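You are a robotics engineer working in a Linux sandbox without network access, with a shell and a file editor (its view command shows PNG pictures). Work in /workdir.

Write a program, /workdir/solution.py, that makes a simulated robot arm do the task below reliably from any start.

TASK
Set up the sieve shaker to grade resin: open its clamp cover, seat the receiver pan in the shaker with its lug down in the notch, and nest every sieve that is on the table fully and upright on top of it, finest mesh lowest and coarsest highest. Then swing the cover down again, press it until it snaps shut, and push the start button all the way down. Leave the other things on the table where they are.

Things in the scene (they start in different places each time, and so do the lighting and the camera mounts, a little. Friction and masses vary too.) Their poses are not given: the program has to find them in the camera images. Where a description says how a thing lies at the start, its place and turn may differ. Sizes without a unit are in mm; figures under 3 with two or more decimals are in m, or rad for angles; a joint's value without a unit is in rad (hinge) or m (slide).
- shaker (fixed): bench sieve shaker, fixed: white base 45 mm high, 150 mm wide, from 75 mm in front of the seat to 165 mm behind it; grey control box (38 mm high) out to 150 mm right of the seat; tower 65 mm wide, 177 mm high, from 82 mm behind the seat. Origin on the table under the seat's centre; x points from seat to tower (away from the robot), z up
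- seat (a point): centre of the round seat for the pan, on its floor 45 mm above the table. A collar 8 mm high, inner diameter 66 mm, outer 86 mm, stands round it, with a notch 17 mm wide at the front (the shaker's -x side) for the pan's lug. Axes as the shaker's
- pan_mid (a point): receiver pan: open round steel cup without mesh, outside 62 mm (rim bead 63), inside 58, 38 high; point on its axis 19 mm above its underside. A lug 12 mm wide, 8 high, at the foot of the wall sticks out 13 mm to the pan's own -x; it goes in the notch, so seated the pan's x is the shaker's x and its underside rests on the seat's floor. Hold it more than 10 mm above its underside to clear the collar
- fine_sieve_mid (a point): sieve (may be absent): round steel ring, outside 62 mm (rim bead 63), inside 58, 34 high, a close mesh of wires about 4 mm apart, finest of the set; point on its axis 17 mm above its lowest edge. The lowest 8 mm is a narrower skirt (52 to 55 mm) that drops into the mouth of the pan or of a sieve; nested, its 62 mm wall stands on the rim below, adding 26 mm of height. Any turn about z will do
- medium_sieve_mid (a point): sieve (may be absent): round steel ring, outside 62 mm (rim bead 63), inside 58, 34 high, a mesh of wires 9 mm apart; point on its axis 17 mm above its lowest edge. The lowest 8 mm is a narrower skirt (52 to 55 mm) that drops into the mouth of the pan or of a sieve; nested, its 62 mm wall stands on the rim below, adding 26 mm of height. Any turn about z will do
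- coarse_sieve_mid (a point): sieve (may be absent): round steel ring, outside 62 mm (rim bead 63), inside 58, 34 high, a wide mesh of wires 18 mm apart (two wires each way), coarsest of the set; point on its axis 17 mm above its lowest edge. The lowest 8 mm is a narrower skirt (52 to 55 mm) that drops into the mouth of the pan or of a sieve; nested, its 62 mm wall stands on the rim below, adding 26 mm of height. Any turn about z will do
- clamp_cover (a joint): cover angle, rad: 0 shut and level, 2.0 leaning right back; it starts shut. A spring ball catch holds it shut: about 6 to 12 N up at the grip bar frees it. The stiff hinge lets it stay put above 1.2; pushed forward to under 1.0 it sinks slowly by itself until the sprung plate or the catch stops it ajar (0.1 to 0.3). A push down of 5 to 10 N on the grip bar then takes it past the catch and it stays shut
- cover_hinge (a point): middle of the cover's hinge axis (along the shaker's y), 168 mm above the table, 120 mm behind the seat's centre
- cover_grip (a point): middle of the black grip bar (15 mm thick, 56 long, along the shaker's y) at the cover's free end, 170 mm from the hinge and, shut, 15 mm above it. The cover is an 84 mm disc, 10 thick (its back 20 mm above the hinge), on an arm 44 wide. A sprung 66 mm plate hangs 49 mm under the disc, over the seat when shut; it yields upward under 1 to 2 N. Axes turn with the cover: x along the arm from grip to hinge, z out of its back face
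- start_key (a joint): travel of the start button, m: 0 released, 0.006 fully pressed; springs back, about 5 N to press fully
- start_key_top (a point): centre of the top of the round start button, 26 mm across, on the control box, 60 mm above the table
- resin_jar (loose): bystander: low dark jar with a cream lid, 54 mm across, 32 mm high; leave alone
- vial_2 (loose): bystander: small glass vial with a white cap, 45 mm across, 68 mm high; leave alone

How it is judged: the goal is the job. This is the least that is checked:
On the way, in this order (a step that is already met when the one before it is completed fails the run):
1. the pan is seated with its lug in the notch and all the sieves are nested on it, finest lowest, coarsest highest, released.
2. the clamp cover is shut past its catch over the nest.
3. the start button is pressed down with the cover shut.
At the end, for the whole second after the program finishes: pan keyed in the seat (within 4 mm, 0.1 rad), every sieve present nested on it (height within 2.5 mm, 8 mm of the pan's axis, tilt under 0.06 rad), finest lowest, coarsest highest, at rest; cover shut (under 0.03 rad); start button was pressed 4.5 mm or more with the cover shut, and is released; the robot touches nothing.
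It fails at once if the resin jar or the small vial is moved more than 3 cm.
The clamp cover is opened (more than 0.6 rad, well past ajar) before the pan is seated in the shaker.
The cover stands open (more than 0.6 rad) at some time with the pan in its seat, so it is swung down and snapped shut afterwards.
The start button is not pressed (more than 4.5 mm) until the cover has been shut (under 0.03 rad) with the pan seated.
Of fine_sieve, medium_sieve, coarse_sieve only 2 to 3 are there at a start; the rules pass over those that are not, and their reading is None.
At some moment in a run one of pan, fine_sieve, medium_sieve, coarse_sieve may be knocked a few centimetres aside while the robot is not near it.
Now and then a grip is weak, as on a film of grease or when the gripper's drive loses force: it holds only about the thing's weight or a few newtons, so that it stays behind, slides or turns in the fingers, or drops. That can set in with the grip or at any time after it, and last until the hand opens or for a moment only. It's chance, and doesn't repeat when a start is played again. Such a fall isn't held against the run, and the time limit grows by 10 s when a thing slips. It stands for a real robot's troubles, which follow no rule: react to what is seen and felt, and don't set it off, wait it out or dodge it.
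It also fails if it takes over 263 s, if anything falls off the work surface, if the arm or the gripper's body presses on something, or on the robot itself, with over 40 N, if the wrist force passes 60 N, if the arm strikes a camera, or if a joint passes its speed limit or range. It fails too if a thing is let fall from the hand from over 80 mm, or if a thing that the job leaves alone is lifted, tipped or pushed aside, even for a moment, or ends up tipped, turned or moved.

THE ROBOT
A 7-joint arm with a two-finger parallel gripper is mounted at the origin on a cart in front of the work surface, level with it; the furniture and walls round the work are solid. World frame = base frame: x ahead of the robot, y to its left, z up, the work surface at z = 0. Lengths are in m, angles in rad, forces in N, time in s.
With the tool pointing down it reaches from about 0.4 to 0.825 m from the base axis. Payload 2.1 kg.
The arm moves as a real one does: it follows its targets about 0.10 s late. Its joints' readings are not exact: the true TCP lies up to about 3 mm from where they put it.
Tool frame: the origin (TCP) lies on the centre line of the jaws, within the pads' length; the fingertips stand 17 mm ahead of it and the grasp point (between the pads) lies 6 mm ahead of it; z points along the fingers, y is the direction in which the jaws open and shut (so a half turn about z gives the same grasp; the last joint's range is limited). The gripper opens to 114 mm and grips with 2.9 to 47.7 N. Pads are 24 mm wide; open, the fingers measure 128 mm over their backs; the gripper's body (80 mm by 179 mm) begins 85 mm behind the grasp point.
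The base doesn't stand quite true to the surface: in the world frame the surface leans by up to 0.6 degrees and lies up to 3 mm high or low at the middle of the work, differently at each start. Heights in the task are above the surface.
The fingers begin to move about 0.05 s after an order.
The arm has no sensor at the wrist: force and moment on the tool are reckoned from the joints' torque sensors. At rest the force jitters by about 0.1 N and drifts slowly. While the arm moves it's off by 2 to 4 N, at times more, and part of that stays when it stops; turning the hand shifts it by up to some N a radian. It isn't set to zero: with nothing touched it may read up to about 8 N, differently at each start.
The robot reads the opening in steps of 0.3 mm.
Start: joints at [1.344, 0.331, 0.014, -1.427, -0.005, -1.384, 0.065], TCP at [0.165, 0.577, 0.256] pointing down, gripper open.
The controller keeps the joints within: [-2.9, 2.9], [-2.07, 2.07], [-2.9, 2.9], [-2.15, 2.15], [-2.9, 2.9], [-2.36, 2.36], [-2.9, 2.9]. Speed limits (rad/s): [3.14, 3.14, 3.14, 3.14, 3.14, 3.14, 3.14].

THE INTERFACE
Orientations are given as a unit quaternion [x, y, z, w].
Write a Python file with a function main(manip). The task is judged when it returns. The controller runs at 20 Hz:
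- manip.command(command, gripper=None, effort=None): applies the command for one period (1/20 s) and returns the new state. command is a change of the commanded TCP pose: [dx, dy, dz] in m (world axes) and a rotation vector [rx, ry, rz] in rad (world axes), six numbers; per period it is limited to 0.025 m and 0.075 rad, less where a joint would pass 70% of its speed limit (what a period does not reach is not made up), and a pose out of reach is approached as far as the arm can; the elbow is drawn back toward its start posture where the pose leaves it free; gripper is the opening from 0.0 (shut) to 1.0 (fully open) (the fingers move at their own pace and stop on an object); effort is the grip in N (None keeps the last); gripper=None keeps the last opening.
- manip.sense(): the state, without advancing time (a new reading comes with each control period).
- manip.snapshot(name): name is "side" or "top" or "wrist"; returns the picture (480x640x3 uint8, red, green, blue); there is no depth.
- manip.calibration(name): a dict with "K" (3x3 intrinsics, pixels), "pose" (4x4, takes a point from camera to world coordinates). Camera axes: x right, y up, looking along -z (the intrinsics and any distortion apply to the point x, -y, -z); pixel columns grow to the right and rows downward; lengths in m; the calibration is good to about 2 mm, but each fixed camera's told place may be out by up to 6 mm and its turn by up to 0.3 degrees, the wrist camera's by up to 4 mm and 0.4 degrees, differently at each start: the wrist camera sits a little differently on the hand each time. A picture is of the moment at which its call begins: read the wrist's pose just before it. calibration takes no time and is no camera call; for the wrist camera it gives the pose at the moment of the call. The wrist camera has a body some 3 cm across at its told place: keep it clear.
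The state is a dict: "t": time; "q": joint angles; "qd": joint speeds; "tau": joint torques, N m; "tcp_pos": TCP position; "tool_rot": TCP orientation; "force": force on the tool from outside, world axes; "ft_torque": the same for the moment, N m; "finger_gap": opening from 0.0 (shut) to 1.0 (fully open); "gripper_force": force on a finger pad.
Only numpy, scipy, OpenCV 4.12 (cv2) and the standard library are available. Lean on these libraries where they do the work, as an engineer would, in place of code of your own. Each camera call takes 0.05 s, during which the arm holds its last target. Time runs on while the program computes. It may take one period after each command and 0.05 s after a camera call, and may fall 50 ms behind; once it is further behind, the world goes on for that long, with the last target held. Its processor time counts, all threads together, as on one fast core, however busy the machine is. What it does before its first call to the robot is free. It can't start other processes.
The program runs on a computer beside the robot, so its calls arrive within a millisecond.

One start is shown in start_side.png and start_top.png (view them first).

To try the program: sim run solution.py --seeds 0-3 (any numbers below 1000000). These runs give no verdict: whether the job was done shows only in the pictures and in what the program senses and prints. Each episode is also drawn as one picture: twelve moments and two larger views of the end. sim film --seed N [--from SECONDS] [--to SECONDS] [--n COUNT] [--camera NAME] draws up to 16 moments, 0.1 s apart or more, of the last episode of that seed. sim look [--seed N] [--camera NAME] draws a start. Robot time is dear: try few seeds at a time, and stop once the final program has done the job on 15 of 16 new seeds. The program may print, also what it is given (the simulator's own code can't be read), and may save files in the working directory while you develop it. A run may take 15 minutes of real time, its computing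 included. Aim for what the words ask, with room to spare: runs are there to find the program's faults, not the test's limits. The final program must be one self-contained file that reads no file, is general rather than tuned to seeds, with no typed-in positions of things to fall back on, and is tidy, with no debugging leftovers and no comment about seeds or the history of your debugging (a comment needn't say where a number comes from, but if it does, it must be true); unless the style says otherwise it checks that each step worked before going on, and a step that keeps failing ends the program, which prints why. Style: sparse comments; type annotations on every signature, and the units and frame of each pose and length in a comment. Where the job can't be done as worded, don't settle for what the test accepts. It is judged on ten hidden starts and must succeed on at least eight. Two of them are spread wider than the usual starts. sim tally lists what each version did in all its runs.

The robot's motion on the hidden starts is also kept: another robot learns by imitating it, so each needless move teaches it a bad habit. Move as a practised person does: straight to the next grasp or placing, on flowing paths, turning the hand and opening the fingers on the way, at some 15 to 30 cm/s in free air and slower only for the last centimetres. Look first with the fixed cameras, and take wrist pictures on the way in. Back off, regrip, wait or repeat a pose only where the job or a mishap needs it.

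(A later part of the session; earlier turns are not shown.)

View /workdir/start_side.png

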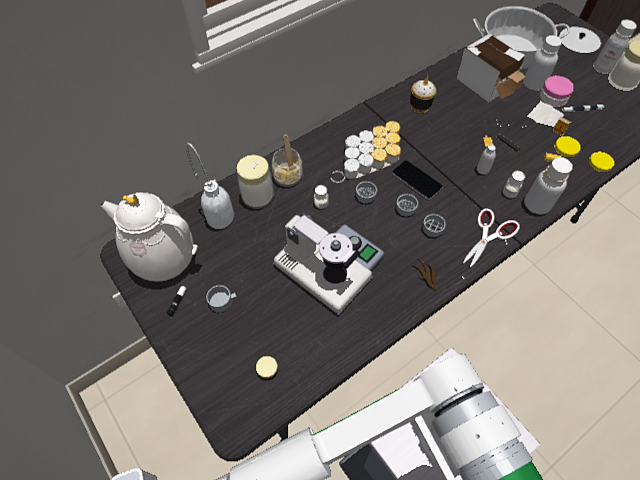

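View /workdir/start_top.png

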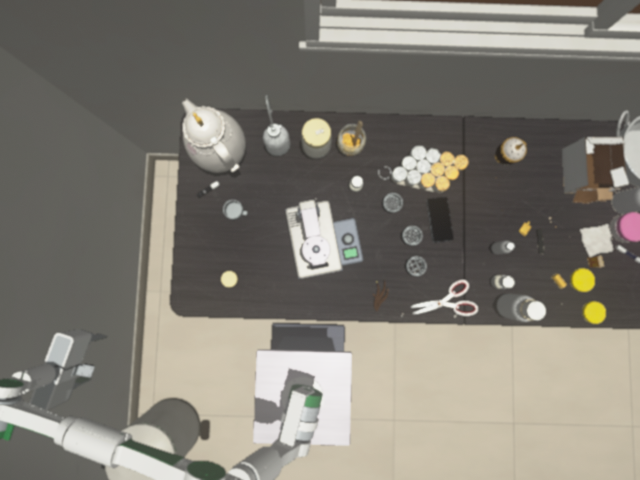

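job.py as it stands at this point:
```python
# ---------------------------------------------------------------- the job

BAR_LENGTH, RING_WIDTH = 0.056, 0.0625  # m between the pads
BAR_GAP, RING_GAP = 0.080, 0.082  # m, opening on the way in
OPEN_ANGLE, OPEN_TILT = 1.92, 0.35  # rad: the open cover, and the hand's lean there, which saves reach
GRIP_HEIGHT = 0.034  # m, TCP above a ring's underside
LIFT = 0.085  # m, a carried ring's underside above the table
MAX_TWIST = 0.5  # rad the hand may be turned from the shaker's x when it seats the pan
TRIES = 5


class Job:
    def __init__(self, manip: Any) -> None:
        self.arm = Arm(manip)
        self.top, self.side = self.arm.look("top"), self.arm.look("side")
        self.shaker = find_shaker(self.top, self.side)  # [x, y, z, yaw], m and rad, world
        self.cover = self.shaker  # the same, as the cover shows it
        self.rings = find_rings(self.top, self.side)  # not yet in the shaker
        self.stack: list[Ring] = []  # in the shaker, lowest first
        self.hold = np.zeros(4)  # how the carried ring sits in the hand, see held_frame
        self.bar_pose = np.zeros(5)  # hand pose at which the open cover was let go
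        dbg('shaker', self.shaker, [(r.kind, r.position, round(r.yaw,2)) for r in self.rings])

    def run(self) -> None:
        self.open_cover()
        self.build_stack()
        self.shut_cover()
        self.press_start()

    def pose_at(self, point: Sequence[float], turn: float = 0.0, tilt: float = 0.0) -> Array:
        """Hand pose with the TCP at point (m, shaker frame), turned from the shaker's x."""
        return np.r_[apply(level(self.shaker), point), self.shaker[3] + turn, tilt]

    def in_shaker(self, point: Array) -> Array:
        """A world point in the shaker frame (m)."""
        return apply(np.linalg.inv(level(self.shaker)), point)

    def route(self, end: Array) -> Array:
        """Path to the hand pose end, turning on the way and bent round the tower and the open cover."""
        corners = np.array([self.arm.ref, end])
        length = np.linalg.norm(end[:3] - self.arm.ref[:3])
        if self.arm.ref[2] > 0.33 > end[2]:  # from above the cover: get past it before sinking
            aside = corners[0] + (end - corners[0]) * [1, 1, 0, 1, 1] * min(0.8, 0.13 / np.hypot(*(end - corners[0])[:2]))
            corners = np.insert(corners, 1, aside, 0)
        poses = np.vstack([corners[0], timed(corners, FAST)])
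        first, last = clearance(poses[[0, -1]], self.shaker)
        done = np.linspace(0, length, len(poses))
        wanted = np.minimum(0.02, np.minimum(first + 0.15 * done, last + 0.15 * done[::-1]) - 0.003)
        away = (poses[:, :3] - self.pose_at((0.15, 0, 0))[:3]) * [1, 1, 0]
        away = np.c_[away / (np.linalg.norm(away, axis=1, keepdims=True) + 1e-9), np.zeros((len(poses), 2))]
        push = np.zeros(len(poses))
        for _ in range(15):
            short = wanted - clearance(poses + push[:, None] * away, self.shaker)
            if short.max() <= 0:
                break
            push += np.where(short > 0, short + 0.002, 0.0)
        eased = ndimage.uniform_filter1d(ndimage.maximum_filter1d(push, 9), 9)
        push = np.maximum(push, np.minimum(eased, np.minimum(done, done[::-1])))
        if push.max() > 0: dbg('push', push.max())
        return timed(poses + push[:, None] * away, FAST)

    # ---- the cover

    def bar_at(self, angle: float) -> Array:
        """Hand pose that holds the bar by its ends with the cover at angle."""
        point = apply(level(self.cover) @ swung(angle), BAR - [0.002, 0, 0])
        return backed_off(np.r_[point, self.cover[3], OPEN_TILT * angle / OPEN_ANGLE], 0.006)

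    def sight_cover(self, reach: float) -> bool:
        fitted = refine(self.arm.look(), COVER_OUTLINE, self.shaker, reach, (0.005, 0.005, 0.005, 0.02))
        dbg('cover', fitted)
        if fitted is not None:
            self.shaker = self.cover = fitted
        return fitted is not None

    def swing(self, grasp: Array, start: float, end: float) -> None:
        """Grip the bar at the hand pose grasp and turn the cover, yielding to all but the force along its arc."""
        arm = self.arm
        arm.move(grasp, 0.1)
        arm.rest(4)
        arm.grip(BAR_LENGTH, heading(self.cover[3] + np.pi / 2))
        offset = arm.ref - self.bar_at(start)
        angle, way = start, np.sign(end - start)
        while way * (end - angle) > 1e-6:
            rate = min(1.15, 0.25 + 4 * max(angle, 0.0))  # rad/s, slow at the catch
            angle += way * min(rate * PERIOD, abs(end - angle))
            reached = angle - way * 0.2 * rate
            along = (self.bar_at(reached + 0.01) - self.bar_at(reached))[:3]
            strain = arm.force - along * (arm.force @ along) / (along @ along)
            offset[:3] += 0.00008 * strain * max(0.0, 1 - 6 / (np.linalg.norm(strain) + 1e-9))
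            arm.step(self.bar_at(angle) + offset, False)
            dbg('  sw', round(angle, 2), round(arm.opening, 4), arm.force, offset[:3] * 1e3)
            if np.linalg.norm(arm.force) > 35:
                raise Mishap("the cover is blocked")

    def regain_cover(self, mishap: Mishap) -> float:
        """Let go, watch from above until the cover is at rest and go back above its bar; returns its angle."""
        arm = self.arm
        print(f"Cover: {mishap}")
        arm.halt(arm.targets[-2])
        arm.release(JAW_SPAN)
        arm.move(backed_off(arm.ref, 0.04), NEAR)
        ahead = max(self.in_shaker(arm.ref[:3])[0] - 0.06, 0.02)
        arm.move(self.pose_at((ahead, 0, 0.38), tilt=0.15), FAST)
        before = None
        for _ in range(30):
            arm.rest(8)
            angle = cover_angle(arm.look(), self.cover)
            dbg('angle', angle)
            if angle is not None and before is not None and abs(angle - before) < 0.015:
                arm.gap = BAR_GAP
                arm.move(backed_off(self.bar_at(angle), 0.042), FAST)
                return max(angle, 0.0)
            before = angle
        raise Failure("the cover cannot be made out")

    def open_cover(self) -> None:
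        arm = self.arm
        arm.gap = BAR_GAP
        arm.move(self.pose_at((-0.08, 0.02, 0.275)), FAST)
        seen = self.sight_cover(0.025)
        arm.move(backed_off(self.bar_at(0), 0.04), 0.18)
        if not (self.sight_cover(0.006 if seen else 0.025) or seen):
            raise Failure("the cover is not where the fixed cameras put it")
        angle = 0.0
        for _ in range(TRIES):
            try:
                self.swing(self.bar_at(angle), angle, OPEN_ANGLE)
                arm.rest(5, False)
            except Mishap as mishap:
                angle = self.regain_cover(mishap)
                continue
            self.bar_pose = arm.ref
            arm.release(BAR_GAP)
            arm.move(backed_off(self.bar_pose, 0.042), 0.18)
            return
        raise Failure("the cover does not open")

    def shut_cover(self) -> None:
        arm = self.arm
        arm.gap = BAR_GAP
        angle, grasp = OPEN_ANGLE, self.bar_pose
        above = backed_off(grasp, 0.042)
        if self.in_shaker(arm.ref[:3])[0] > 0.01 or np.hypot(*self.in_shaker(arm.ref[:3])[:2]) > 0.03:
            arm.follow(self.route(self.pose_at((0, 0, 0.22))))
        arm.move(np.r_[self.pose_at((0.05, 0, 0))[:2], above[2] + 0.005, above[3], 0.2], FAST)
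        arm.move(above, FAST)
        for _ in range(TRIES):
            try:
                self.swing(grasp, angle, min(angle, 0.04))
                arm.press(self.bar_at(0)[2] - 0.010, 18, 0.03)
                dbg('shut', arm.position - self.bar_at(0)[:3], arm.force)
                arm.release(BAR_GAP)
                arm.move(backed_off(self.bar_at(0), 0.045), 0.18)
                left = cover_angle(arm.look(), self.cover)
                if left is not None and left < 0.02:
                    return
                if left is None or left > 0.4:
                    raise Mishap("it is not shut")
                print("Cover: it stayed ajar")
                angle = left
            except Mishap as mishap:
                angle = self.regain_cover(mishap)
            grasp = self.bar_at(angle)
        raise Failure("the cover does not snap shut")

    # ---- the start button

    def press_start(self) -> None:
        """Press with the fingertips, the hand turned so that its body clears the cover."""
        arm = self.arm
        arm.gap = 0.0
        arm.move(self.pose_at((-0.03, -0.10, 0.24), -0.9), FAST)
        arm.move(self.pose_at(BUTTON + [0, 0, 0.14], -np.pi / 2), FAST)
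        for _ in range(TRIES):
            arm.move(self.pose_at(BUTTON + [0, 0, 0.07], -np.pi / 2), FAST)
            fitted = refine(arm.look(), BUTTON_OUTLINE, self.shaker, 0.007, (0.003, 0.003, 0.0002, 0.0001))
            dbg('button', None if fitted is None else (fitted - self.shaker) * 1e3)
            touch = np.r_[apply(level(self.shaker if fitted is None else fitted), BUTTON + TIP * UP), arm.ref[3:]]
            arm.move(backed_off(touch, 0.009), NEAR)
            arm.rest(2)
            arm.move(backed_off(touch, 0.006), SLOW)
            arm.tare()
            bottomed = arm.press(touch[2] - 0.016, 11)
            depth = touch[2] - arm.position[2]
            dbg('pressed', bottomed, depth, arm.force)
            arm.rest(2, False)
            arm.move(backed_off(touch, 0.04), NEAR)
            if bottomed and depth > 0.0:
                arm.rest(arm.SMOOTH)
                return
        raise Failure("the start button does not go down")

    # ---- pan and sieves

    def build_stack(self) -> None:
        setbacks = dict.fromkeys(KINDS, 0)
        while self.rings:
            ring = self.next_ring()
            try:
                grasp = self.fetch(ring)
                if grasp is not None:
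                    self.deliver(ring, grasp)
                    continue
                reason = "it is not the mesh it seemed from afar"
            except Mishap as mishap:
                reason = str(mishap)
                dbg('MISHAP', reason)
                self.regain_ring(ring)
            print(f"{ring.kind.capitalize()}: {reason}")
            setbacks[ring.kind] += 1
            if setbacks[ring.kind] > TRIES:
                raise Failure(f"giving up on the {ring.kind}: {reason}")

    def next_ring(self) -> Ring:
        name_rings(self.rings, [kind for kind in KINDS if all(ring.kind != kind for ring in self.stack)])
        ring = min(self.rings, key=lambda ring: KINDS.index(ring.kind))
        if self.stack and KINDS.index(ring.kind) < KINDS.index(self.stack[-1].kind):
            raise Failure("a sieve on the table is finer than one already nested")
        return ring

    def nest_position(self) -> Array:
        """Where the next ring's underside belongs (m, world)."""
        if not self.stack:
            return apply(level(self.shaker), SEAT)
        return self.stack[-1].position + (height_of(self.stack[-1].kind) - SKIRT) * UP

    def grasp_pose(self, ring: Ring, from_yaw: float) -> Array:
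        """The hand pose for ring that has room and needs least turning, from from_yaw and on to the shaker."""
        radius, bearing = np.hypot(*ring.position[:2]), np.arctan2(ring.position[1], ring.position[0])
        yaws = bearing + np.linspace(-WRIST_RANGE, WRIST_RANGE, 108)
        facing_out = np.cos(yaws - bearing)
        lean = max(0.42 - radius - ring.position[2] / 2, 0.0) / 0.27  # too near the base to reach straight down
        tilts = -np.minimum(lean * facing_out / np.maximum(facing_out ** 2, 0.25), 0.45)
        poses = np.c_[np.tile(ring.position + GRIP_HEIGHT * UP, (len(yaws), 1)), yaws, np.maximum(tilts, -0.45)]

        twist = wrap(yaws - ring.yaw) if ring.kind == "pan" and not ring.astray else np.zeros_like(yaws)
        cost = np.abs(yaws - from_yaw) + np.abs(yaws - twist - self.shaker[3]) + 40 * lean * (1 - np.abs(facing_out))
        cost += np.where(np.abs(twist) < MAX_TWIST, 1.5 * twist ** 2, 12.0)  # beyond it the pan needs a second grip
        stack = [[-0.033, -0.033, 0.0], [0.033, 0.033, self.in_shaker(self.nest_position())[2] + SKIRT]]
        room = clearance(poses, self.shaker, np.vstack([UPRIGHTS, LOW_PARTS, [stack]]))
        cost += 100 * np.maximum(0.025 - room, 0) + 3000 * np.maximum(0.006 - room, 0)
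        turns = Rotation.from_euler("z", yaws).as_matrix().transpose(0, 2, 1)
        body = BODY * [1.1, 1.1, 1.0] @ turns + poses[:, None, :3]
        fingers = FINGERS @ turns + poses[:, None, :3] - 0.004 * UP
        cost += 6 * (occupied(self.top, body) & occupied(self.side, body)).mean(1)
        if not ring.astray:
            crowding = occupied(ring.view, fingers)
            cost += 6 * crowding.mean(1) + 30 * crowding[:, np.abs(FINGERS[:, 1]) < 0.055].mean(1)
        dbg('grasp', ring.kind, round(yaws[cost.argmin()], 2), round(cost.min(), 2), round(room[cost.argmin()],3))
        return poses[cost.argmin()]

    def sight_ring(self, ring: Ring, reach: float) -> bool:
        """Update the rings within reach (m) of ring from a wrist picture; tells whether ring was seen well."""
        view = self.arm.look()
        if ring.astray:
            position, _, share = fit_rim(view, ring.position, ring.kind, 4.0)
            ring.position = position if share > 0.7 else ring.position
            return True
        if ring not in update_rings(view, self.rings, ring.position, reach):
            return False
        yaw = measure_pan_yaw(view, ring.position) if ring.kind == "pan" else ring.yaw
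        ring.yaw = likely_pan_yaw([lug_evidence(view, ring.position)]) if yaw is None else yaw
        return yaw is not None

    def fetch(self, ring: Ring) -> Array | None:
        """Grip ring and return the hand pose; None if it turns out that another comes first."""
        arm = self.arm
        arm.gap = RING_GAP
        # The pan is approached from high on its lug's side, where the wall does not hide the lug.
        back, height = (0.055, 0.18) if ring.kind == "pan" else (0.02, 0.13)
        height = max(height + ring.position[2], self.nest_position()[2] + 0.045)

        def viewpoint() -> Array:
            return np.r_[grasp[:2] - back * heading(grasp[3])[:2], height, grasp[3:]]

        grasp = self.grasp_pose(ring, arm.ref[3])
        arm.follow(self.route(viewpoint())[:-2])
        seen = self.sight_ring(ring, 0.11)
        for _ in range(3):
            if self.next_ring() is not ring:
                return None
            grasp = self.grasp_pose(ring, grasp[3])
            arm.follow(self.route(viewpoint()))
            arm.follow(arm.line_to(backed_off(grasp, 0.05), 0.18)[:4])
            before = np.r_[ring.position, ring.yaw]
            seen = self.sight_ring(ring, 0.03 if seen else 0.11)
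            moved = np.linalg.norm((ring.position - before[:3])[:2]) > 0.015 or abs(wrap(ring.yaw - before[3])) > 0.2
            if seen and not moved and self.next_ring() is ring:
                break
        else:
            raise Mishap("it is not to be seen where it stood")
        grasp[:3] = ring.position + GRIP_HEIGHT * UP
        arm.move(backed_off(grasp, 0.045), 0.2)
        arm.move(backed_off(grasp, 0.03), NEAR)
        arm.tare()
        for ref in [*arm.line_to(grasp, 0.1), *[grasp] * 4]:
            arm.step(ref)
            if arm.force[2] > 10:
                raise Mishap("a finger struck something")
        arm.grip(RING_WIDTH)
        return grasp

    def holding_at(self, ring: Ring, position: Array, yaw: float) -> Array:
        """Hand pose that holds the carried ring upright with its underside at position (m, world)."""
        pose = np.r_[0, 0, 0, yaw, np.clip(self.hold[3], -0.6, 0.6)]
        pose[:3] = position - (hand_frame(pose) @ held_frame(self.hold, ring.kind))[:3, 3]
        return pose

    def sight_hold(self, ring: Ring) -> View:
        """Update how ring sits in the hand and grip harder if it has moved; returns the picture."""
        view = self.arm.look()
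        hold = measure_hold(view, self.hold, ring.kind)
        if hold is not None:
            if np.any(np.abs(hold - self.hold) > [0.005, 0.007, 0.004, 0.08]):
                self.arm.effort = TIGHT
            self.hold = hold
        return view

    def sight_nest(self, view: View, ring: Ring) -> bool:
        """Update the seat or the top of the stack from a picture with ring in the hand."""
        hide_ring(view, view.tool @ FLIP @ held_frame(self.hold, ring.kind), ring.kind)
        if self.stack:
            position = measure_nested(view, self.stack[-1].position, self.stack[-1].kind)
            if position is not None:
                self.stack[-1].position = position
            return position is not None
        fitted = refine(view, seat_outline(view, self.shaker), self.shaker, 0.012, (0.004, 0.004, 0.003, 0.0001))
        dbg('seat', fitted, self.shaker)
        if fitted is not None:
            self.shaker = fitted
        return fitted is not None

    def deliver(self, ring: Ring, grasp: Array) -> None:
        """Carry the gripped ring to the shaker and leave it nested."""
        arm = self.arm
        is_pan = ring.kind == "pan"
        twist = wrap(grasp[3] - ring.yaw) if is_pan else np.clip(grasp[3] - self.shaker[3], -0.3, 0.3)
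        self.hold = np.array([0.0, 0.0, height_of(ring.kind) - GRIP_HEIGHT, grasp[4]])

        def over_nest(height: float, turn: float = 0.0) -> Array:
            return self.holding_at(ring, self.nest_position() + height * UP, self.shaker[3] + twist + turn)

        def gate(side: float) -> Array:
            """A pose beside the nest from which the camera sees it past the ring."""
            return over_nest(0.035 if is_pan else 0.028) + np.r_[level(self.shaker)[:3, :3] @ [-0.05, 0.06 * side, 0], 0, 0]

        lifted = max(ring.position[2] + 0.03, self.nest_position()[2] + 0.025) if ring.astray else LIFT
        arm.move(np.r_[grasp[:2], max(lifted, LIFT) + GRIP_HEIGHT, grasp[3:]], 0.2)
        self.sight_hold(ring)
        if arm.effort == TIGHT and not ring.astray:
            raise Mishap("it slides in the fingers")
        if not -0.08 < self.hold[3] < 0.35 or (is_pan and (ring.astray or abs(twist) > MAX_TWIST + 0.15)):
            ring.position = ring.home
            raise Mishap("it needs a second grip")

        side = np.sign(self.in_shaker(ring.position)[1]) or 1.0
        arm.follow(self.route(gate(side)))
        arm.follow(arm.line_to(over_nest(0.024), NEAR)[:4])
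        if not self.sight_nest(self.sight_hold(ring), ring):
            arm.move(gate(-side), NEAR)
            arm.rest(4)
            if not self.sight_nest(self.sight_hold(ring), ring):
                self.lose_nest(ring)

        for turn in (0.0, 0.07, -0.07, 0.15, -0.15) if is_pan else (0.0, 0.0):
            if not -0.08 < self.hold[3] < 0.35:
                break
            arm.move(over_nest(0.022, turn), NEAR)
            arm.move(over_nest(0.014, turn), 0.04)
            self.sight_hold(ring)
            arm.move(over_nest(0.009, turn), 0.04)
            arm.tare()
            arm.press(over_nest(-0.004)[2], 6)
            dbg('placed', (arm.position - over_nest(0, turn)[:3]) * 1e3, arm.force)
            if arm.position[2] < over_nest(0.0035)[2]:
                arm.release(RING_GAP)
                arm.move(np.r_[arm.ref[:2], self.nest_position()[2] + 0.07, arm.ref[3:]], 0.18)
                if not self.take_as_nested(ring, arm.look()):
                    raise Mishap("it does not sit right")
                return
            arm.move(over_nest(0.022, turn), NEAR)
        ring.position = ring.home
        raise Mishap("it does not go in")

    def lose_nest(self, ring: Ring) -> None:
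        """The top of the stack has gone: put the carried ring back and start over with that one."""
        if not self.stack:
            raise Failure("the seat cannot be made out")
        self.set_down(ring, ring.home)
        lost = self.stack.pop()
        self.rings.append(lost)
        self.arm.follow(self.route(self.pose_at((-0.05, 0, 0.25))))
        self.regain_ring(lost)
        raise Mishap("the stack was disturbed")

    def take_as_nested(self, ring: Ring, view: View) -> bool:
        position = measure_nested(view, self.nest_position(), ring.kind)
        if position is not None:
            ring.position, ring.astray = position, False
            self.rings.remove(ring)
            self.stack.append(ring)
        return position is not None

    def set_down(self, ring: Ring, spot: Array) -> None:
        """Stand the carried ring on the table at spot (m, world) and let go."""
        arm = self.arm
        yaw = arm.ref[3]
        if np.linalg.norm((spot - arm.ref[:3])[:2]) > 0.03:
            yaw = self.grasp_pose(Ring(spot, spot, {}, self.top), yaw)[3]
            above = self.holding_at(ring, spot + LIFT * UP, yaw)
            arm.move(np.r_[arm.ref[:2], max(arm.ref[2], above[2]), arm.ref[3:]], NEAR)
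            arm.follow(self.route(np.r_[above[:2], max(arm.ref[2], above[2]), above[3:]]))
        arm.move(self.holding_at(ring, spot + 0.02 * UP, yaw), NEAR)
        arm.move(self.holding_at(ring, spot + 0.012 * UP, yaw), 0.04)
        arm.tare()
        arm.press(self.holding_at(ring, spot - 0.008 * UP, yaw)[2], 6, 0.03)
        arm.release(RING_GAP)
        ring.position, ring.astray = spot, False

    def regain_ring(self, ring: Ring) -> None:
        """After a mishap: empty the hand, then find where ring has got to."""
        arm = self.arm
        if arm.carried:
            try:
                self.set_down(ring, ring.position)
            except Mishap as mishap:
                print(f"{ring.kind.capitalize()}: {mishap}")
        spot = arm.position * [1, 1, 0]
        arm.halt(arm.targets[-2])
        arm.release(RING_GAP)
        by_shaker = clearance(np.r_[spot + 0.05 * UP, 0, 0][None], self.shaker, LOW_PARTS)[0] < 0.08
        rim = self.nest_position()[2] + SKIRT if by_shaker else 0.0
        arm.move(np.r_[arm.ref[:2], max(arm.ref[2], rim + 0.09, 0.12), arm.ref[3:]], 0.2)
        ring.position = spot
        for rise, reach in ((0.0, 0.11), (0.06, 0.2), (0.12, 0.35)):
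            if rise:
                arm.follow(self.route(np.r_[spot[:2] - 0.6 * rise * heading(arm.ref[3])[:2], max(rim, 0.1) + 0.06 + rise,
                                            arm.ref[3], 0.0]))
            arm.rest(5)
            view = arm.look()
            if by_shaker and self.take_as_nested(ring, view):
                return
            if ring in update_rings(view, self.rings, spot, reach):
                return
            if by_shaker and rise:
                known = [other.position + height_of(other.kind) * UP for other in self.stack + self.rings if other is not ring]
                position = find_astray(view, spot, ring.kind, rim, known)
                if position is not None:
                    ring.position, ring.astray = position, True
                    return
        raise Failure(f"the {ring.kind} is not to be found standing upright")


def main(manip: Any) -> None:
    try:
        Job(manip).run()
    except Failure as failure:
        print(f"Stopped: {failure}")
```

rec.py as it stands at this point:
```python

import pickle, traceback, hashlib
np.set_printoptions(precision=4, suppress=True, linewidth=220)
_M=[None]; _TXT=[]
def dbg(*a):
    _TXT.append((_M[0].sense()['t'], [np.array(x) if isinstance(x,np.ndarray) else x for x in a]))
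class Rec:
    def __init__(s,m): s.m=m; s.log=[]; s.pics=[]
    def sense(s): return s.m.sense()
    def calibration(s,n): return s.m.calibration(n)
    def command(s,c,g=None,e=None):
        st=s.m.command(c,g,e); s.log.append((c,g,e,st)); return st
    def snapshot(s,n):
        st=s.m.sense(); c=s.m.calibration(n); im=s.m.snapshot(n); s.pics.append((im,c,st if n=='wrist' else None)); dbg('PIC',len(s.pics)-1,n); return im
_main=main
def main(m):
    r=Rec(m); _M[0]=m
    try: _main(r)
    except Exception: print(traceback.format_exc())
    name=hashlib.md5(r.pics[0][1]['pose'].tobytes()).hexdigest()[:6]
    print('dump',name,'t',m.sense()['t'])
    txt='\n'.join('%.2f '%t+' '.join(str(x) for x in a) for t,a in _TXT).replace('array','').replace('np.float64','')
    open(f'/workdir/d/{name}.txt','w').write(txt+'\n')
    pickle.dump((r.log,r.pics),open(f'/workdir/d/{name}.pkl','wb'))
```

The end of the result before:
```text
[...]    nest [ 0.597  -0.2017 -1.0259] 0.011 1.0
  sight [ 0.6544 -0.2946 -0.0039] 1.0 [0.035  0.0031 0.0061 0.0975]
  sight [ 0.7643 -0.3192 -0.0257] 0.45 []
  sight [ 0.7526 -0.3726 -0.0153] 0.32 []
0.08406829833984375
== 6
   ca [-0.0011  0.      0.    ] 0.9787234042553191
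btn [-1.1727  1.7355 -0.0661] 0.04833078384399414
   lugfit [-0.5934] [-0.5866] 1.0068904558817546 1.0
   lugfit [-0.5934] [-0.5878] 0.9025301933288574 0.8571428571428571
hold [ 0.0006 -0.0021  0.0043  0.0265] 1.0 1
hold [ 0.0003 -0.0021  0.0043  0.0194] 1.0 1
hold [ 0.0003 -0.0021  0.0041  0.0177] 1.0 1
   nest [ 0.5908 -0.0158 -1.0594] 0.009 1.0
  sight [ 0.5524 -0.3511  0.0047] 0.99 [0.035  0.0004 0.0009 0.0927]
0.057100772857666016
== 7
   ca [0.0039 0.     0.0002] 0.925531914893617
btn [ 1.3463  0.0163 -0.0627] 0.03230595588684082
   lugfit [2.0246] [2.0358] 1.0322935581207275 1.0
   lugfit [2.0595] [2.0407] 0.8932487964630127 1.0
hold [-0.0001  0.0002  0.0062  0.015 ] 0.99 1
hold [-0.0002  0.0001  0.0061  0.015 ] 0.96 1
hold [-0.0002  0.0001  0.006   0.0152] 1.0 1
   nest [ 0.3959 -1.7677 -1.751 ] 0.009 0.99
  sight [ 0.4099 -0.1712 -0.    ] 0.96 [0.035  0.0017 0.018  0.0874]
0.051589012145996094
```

```bash
cd /workdir; python3 - <<'E'
def rep(a,b):
    global s
    assert s.count(a)==1,(s.count(a),a)
    s=s.replace(a,b)
s=open('job.py').read()
i=s.index("    def build_stack");j=s.index("    def next_ring")
s=s[:i]+'''    def build_stack(self) -> None:
        tries = dict.fromkeys(KINDS, 0)
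        while self.rings:
            ring = self.next_ring()
            tries[ring.kind] += 1
            if tries[ring.kind] > TRIES:
                raise Failure(f"the {ring.kind} is still not in the shaker after {TRIES} tries")
            try:
                grasp = self.fetch(ring)
                if grasp is not None:
                    self.deliver(ring, grasp)
            except Mishap as mishap:
                print(f"{ring.kind.capitalize()}: {mishap}")
                dbg('MISHAP', mishap)
                self.regain_ring(ring)

'''+s[j:]
rep('''                self.lose_nest(ring)
''','''                self.lose_nest(ring)
                return
''')
rep('''        raise Mishap("the stack was disturbed")
''','')
rep('''        self.set_down(ring, ring.home)
        lost''','''        print("The stack is not as it was left")
        self.set_down(ring, ring.home)
        self.arm.move(backed_off(self.arm.ref, 0.16), FAST)
        lost''')
rep("self.in_shaker(arm.ref[:3])[0] > 0.01 or ","")
rep('''        yaw = measure_pan_yaw(view, ring.position) if ring.kind == "pan" else ring.yaw
        ring.yaw = likely_pan_yaw([lug_evidence(view, ring.position)]) if yaw is None else yaw
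        return yaw is not None
''','''        if ring.kind != "pan":
            return True
        yaw = measure_pan_yaw(view, ring.position)
        if yaw is not None:
            ring.yaw = yaw
        elif lug_evidence(view, ring.position)[np.abs(wrap(LUG_YAWS - ring.yaw)).argmin()] < 0.05:
            ring.yaw = float(np.arctan2(*(view.eye - ring.position)[1::-1]))  # not where it was, so behind the wall
        return yaw is not None
''')
rep("abs(wrap(ring.yaw - before[3])) > 0.2","abs(wrap(ring.yaw - before[3])) > 0.12")
rep("MAX_TWIST + 0.15","MAX_TWIST + 0.12")
rep('''    def route(self''','''    def outward(self, poses: Array) -> Array:
        """For hand poses, the unit change that leads level and straight away from the tower."""
        away = (poses - self.pose_at((0.15, 0, 0))) * [1, 1, 0, 0, 0]
        return away / (np.linalg.norm(away, axis=-1, keepdims=True) + 1e-9)

    def made_clear(self, pose: Array) -> Array:
        """The hand pose, moved out if it is too near the tower or the open cover."""
        poses = pose + np.arange(0, 0.2, 0.005)[:, None] * self.outward(pose)
        return poses[(clearance(poses, self.shaker) > 0.012).argmax()]

    def route(self''')
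rep('''        away = (poses[:, :3] - self.pose_at((0.15, 0, 0))[:3]) * [1, 1, 0]
        away = np.c_[away / (np.linalg.norm(away, axis=1, keepdims=True) + 1e-9), np.zeros((len(poses), 2))]
        push = np.zeros(len(poses))
''','''        away, push = self.outward(poses), np.zeros(len(poses))
''')
rep('''            aside = corners[0] + (end - corners[0]) * [1, 1, 0, 1, 1] * min(0.8, 0.13 / np.hypot(*(end - corners[0])[:2]))
            corners = np.insert(corners, 1, aside, 0)
''','''            way = (end - corners[0]) * [1, 1, 0, 1, 1]
            corners = np.insert(corners, 1, corners[0] + way * 0.13 / max(np.hypot(*way[:2]), 0.16), 0)
''')
rep("return np.r_[grasp[:2] - back * heading(grasp[3])[:2], height, grasp[3:]]","return self.made_clear(np.r_[grasp[:2] - back * heading(grasp[3])[:2], height, grasp[3:]])")
rep('''        room = clearance(poses, self.shaker, np.vstack([UPRIGHTS, LOW_PARTS, [stack]]))
''','''        room = np.minimum(clearance(poses, self.shaker, np.vstack([UPRIGHTS, LOW_PARTS, [stack]])),
                          clearance(poses + [0, 0, LIFT, 0, 0], self.shaker))
''')
rep('''                arm.follow(self.route(np.r_[spot[:2] - 0.6 * rise * heading(arm.ref[3])[:2], max(rim, 0.1) + 0.06 + rise,
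                                            arm.ref[3], 0.0]))
''','''                behind = spot - 0.6 * rise * heading(arm.ref[3])
                arm.follow(self.route(self.made_clear(np.r_[behind[:2], max(rim, 0.1) + 0.06 + rise, arm.ref[3], 0.0])))
''')
open('job.py','w').write(s)
s=open('rec.py').read()
rep("s.pics=[]","s.pics=[]; s.n=-1; s.t0=None; s.g=1")
rep('''        st=s.m.command(c,g,e); s.log''','''        t=s.m.sense()['t']; weak=False
        if g==0 and s.g!=0: s.n+=1; s.t0=t
        s.g=g
        for n,dt,mode in INJ:
            if g==0 and n==s.n and t>s.t0+dt:
                if mode=='drop' and t<s.t0+dt+.25: g=.66; dbg('INJ drop')
                if mode=='weak': e=2.9; weak=True
        st=s.m.command(c,g,e)
        if weak: st=dict(st,gripper_force=st['gripper_force']*7)
        s.log''')
open('rec.py','w').write(s)
E
cat > go.sh <<'E'
# args: seed[:injection list]
one() { s=${1%%:*}; inj=""; case $1 in *:*) inj=${1#*:};; esac
 (cat vis.py arm.py job.py; echo "INJ=[$inj]"; cat rec.py) > dev$s.py
 sim run dev$s.py --seeds $s > d/out$s.txt 2>&1; rm dev$s.py; n=$(grep -o 'dump [0-9a-f]*' d/out$s.txt | cut -c6-); [ -n "$n" ] && mv d/$n.txt d/r$s.txt && mv d/$n.pkl d/r$s.pkl; }
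for a in "$@"; do one "$a" & done; wait
for a in "$@"; do grep -v '^1 run\|printed:' d/out${a%%:*}.txt; done
E
sh go.sh 8 "9:(0,0,'weak'),(2,1.4,'drop')" "10:(0,1.3,'drop'),(3,1.5,'drop')" "11:(1,2.6,'drop'),(3,0.7,'drop')"
```

```text
seed 8: ran (38.98 s, 0.33 s of it while the program computed)
  peaks (forces smoothed over 0.04 s; joint_speed as a share of its limit): {'wrist_N': 17.08, 'joint_speed': 0.48}
    dump b61086 t 37.625
seed 8 drawn, picture: /workdir/pics/film_29_8.png
seed 9: ran (47.48 s, 1.62 s of it while the program computed)
  peaks (forces smoothed over 0.04 s; joint_speed as a share of its limit): {'wrist_N': 19.12, 'joint_speed': 0.44}
    Cover: it slipped out of the fingers
    Pan: it slipped out of the fingers
    Pan: it does not sit right
    Pan: it needs a second grip
    Pan: it does not sit right
    Pan: it needs a second grip
    Stopped: the pan is still not in the shaker after 5 tries
    dump 64d4b9 t 46.0667
seed 9 drawn, picture: /workdir/pics/film_31_9.png
seed 10: ran (45.61 s, 0.76 s of it while the program computed)
  peaks (forces smoothed over 0.04 s; joint_speed as a share of its limit): {'wrist_N': 20.53, 'joint_speed': 0.47}
    Cover: it slipped out of the fingers
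    Fine: it slipped out of the fingers
    dump 7abf3a t 44.2583
seed 10 drawn, picture: /workdir/pics/film_28_10.png
seed 11: ran (29.86 s, 2.61 s of it while the program computed)
  peaks (forces smoothed over 0.04 s; joint_speed as a share of its limit): {'wrist_N': 30.33, 'joint_speed': 0.38}
    Pan: it slipped out of the fingers
    Pan: a finger struck something
    Pan: a finger struck something
    Pan: a finger struck something
    Pan: a finger struck something
    Stopped: the pan is still not in the shaker after 5 tries
    dump e577d1 t 28.3917
seed 11 drawn, picture: /workdir/pics/film_30_11.png
```

```bash
cd /workdir; f() { grep -v ' sw \| gb \|INJ' d/r$1.txt | cut -c1-140; }; f 9 | head -150; echo; f 11 | sed -n '18,75p'; echo; f 10 | grep ' ca \|bar\|angle\|MISHAP'
```

```text
0.05 PIC 0 top
0.10 PIC 1 side
0.26 shaker [ 0.5417  0.1279 -0.      0.1363] [('coarse', ([ 0.3904, -0.3452, -0.    ]), 0.0), ('fine', ([ 0.5713, -0.1681, -0.    ]), 0.0),
2.31 PIC 2 wrist
2.31 cover [0.5437 0.1207 0.0034 0.1424]
2.71 PIC 3 wrist
2.71 cover [0.5432 0.1204 0.0016 0.1414]
5.76 PIC 4 wrist
5.76    ca [-0.0068 -0.     -0.0006] 0.9795918367346939
5.76 angle -0.006831727670117166
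6.21 PIC 5 wrist
6.21    ca [-0.0032  0.0001 -0.0004] 0.9693877551020408
6.21 angle -0.003157216603445631
10.36 grasp pan 2.06 4.94 0.062
10.36 push 0.0549326745214673
12.16 PIC 6 wrist
12.16   sight [ 0.4514  0.2614 -0.0006] 1.0 [0.035  0.0019 0.0054 0.0865]
12.16   sight [ 0.3579  0.3094 -0.0299] 0.25 []
12.16    lugfit [2.5831] [2.5663] 0.9198216199874878 1.0
12.21 grasp pan 2.45 3.12 0.041
12.86 PIC 7 wrist
12.86   sight [ 0.4507  0.2632 -0.0003] 0.97 [0.035  0.0001 0.0007 0.0869]
12.86    lugfit [2.5831] [2.5643] 0.9569865862528483 0.9523809523809523
14.76 PIC 8 wrist
14.76 hold [-0.0014 -0.0026  0.0061  0.0121] 1.0 2
15.91 MISHAP it slipped out of the fingers
16.56 PIC 9 wrist
16.56    nest [ 0.  0. -0.] 0.0 0.0
16.56   sight [0.4735 0.264  0.0006] 0.98 [0.035  0.0024 0.0074 0.0836]
16.56   sight [0.4908 0.1586 0.0055] 0.41 []
16.56 grasp pan 2.39 3.65 0.032
17.46 PIC 10 wrist
17.46   sight [ 0.3635  0.3072 -0.0139] 0.28 []
17.46   sight [0.4732 0.2659 0.0002] 0.98 [0.035  0.0041 0.0124 0.0824]
17.46    lugfit [1.7802] [1.8125] 0.6075634956359863 0.9523809523809523
17.46 grasp pan 2.29 2.25 0.039
17.81 PIC 11 wrist
17.81   sight [ 0.4728  0.2666 -0.    ] 0.97 [0.035  0.0015 0.0034 0.0851]
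17.81    lugfit [1.8151] [1.8071] 0.6373216311136881 1.0
19.71 PIC 12 wrist
19.71 hold [-0.0009 -0.0024  0.0042  0.0113] 1.0 1
21.26 PIC 13 wrist
21.26 hold [-0.0009 -0.0026  0.0046  0.0136] 0.99 1
21.26 seat [0.5433 0.1246 0.0161 0.1414] [0.5432 0.1204 0.0016 0.1414]
21.96 PIC 14 wrist
21.96 hold [-0.0009 -0.0026  0.0046  0.0107] 0.96 1
23.06 placed [ 0.0236 -0.2295 -4.2621] [-1.6342 -0.6607  1.3803]
23.51 PIC 15 wrist
23.51    nest [ 4.5918 -0.9157 -4.4822] 0.066 0.81
23.51 MISHAP it does not sit right
24.11 PIC 16 wrist
24.11    nest [-0.0944 -1.1862 -6.5965] 0.076 0.78
24.11   sight [ 0.5347  0.1156 -0.0145] 0.55 []
24.76 PIC 17 wrist
24.76    nest [ -0.6409  -2.0907 -10.1665] 0.022 0.8
24.76   sight [ 0.3554  0.3186 -0.0071] 0.33 []
24.82   sight [0.4857 0.1549 0.0089] 0.25 []
24.82   sight [ 0.6848  0.2092 -0.0065] 0.33 []
24.82   sight [ 0.541   0.1197 -0.0103] 0.63 [0.035  0.0011 0.0061 0.0901]
25.02    astray [0.5422 0.1205 0.0354] 0.05 0.68 0.84
25.02    astray [0.5423 0.1201 0.0327] 0.06 0.72 0.83
25.02    astray [0.5453 0.1222 0.0472] 0.21 0.71 0.82
25.02    astray [0.5423 0.12   0.0324] 0.06 0.74 0.73
25.07    astray [0.5373 0.1166 0.0175] 0.21 0.56 0.66
25.07    astray [0.5452 0.1223 0.048 ] 0.17 0.69 0.61
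25.07    astray [0.5449 0.1246 0.0677] 0.3 0.7 0.51
25.07    astray [0.6194 0.1335 0.041 ] 0.03 0.52 0.5
25.07    astray [0.6193 0.1347 0.0498] 0.09 0.6 0.48
25.12    astray [0.6194 0.135  0.0558] 0.1 0.57 0.43
25.12    astray [0.6202 0.1327 0.0355] 0.06 0.55 0.41
25.12    astray [0.6247 0.1311 0.0261] 0.04 0.55 0.4
25.12    astray [0.6286 0.129  0.012 ] 0.11 0.48 0.38
25.12    astray [0.5415 0.0375 0.061 ] 0.12 0.38 0.34
25.18 grasp pan 0.49 23.03 0.0
25.27 PIC 18 wrist
25.27 grasp pan 0.39 22.9 0.0
25.68 PIC 19 wrist
27.43 PIC 20 wrist
27.51 hold [-0.0057 -0.0039  0.0084 -0.0024] 0.71 8
27.51 MISHAP it needs a second grip
27.51 grasp fine 0.06 1.15 0.02
31.11 PIC 21 wrist
31.11    nest [-3.8769  1.9648  2.8976] 0.019 0.16
31.16   sight [ 0.4553  0.2672 -0.    ] 1.0 [0.035  0.0007 0.0019 0.0829]
31.16 grasp pan 1.76 3.58 0.065
32.46 PIC 22 wrist
32.46   sight [0.4576 0.2694 0.0003] 1.0 [0.035  0.0023 0.0048 0.0827]
32.46   sight [0.4892 0.1616 0.0114] 0.33 []
32.51    lugfit [-0.1745] [-0.1747] 0.775022824605306 1.0
32.51 grasp pan 0.01 2.48 0.022
34.06 PIC 23 wrist
34.06   sight [ 0.456   0.2675 -0.    ] 1.0 [0.035  0.0027 0.0047 0.0867]
34.06    lugfit [-0.1745] [-0.1772] 0.8694796562194824 1.0
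35.96 PIC 24 wrist
35.96 hold [-0.0013 -0.0027  0.0046  0.0152] 1.0 2
36.56 PIC 25 wrist
36.56 hold [-0.0013 -0.0027  0.0045  0.0161] 1.0 1
36.61 seat [0.5434 0.1219 0.0135 0.1414] [0.5433 0.1246 0.0161 0.1414]
37.31 PIC 26 wrist
37.31 hold [-0.0014 -0.0026  0.0045  0.0156] 0.97 1
38.41 placed [ 0.1653 -1.0276 -4.0901] [-0.0377 -0.9023 -0.2912]
38.86 PIC 27 wrist
38.86    nest [ 4.935  -1.8255 -3.2672] 0.071 0.76
38.86 MISHAP it does not sit right
39.46 PIC 28 wrist
39.46    nest [ 1.0809 -0.4713 -4.4914] 0.065 0.74
39.46   sight [0.5314 0.121  0.0061] 0.31 []
40.06 PIC 29 wrist
40.06    nest [ -0.0416  -1.6856 -11.4618] 0.023 0.89
40.16   sight [ 0.3475  0.3229 -0.0173] 0.36 []
40.16   sight [ 0.5329 -0.0172 -0.0053] 0.29 []
40.16   sight [ 0.4862  0.1599 -0.0101] 0.22 []
40.16   sight [ 0.6867  0.0898 -0.0102] 0.27 []
40.41    astray [0.5432 0.1219 0.0397] 0.24 0.72 0.81
40.41    astray [0.5427 0.1205 0.0319] 0.17 0.64 0.81
40.46    astray [0.5449 0.1208 0.0421] 0.04 0.73 0.78
40.46    astray [0.5426 0.1205 0.0316] 0.16 0.6 0.72
40.46    astray [0.532  0.117  0.0094] 0.3 0.67 0.64
40.46    astray [0.545  0.1208 0.0436] 0.1 0.75 0.57
40.46    astray [0.6201 0.133  0.0517] 0.03 0.57 0.5
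40.51    astray [0.6195 0.1326 0.0538] 0.01 0.64 0.45
40.51    astray [0.625  0.1301 0.0266] 0.09 0.5 0.42
40.51    astray [0.6287 0.1299 0.0143] 0.02 0.51 0.41
40.57    astray [0.5455 0.1206 0.0454] 0.19 0.74 0.41
40.57    astray [0.6232 0.1296 0.0333] 0.17 0.51 0.41
40.57    astray [0.6286 0.1336 0.0451] 0.08 0.35 0.38
40.57    astray [0.6189 0.1338 0.0676] 0.17 0.49 0.32
40.62 grasp pan 0.14 16.11 0.002
40.72 PIC 30 wrist
40.72 grasp pan 0.14 15.92 0.002
41.07 PIC 31 wrist
42.77 PIC 32 wrist
42.77 hold [-0.0033 -0.0026  0.0054  0.0149] 1.0 2
42.77 MISHAP it needs a second grip
42.77 grasp fine 0.06 0.64 0.022
46.07 PIC 33 wrist
46.07    nest [7.1642 4.1819 2.8729] 0.019 0.13
46.07   sight [0.4547 0.2662 0.0001] 1.0 [0.035  0.0018 0.0021 0.0827]

10.80 PIC 6 wrist
10.80 hold [-0.0015 -0.002   0.0045  0.0196] 0.97 1
12.65 PIC 7 wrist
12.65 hold [-0.0014 -0.0023  0.005   0.0205] 1.0 1
12.65 seat [ 0.5027  0.0225 -0.0084 -0.2181] [ 0.5034  0.0234 -0.0049 -0.2181]
13.10 MISHAP it slipped out of the fingers
13.80 PIC 8 wrist
13.80    nest [ 3.3639  0.9293 -9.5951] 0.047 0.86
13.80   sight [ 0.4617 -0.0286  0.0105] 0.24 []
13.80   sight [0.5149 0.1445 0.0019] 0.46 []
13.86   sight [ 0.4571  0.0803 -0.001 ] 0.29 []
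14.51 PIC 9 wrist
14.51    nest [ 1.0299  1.9729 -6.3355] 0.015 0.85
14.59   sight [0.5166 0.1549 0.0002] 0.35 []
14.59   sight [ 0.4437 -0.0978 -0.0041] 0.36 []
14.59   sight [ 0.4663  0.0794 -0.0011] 0.29 []
14.59   sight [ 0.6466  0.0407 -0.0124] 0.24 []
14.59   sight [ 0.644  -0.0235 -0.0017] 0.39 []
14.82    astray [0.5038 0.0248 0.0245] 0.09 0.67 0.98
14.82    astray [0.5037 0.0247 0.0269] 0.1 0.81 0.89
14.82    astray [0.5038 0.0248 0.0236] 0.08 0.63 0.87
14.82    astray [0.5037 0.0247 0.023 ] 0.08 0.7 0.72
14.82    astray [0.5037 0.0247 0.0277] 0.06 0.8 0.56
14.87    astray [0.5313 0.1148 0.0121] 0.24 0.51 0.46
14.87    astray [0.4995 0.0209 0.0112] 0.22 0.66 0.45
14.87    astray [0.5951 0.0021 0.0168] 0.22 0.6 0.44
14.87    astray [0.5055 0.0189 0.0651] 0.53 0.62 0.44
14.87    astray [0.5314 0.1138 0.016 ] 0.26 0.55 0.43
14.92    astray [0.5013 0.0173 0.0704] 0.09 0.57 0.42
14.92    astray [0.5291 0.1055 0.0357] 0.25 0.45 0.4
14.92    astray [0.5315 0.106  0.0312] 0.13 0.45 0.39
14.92    astray [0.595  0.002  0.0169] 0.2 0.62 0.39
14.92 grasp pan -0.23 4.12 0.007
15.07 PIC 10 wrist
15.07 grasp pan -0.23 3.94 0.008
15.42 PIC 11 wrist
16.57 MISHAP a finger struck something
17.32 PIC 12 wrist
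17.32    nest [ 3.558   0.2273 -6.4026] 0.003 0.68
17.32   sight [ 0.4399 -0.0888 -0.0087] 0.3 []
17.32   sight [0.4525 0.0781 0.001 ] 0.16 []
17.97 PIC 13 wrist
17.97    nest [ 0.9248  0.5635 -7.994 ] 0.025 0.87
18.02   sight [0.5173 0.1504 0.0085] 0.35 []
18.02   sight [ 0.4417 -0.094   0.0092] 0.33 []
18.02   sight [ 0.4642  0.0785 -0.0043] 0.26 []
18.02   sight [ 0.4494 -0.0128  0.0056] 0.27 []
18.08   sight [ 0.6479  0.0406 -0.0014] 0.3 []
18.20    astray [0.5036 0.0231 0.0264] 0.1 0.85 0.99
18.20    astray [0.5036 0.0231 0.0269] 0.11 0.85 0.91
18.20    astray [0.5035 0.0232 0.0261] 0.09 0.86 0.89
18.20    astray [0.5035 0.0232 0.0256] 0.07 0.85 0.74
18.25    astray [0.5036 0.0231 0.0271] 0.11 0.83 0.64
18.25    astray [ 0.4703 -0.0718  0.0218] 0.12 0.51 0.53
18.25    astray [ 0.4776 -0.0668  0.046 ] 0.18 0.51 0.49
18.25    astray [0.5313 0.1106 0.019 ] 0.2 0.47 0.47
18.25    astray [ 0.4793 -0.0658  0.0513] 0.16 0.52 0.46
18.31    astray [0.5314 0.1128 0.0113] 0.14 0.48 0.45

6.51    ca [ 0.2576 -0.0004 -0.0006] 0.9693877551020408
6.51 angle 0.25760731425094385
6.96    ca [ 0.2557 -0.0003 -0.0006] 0.9693877551020408
6.96 angle 0.25568823145799646
22.21 MISHAP it slipped out of the fingers
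40.36    ca [ 0.0011 -0.0003 -0.0002] 0.8804347826086957
```

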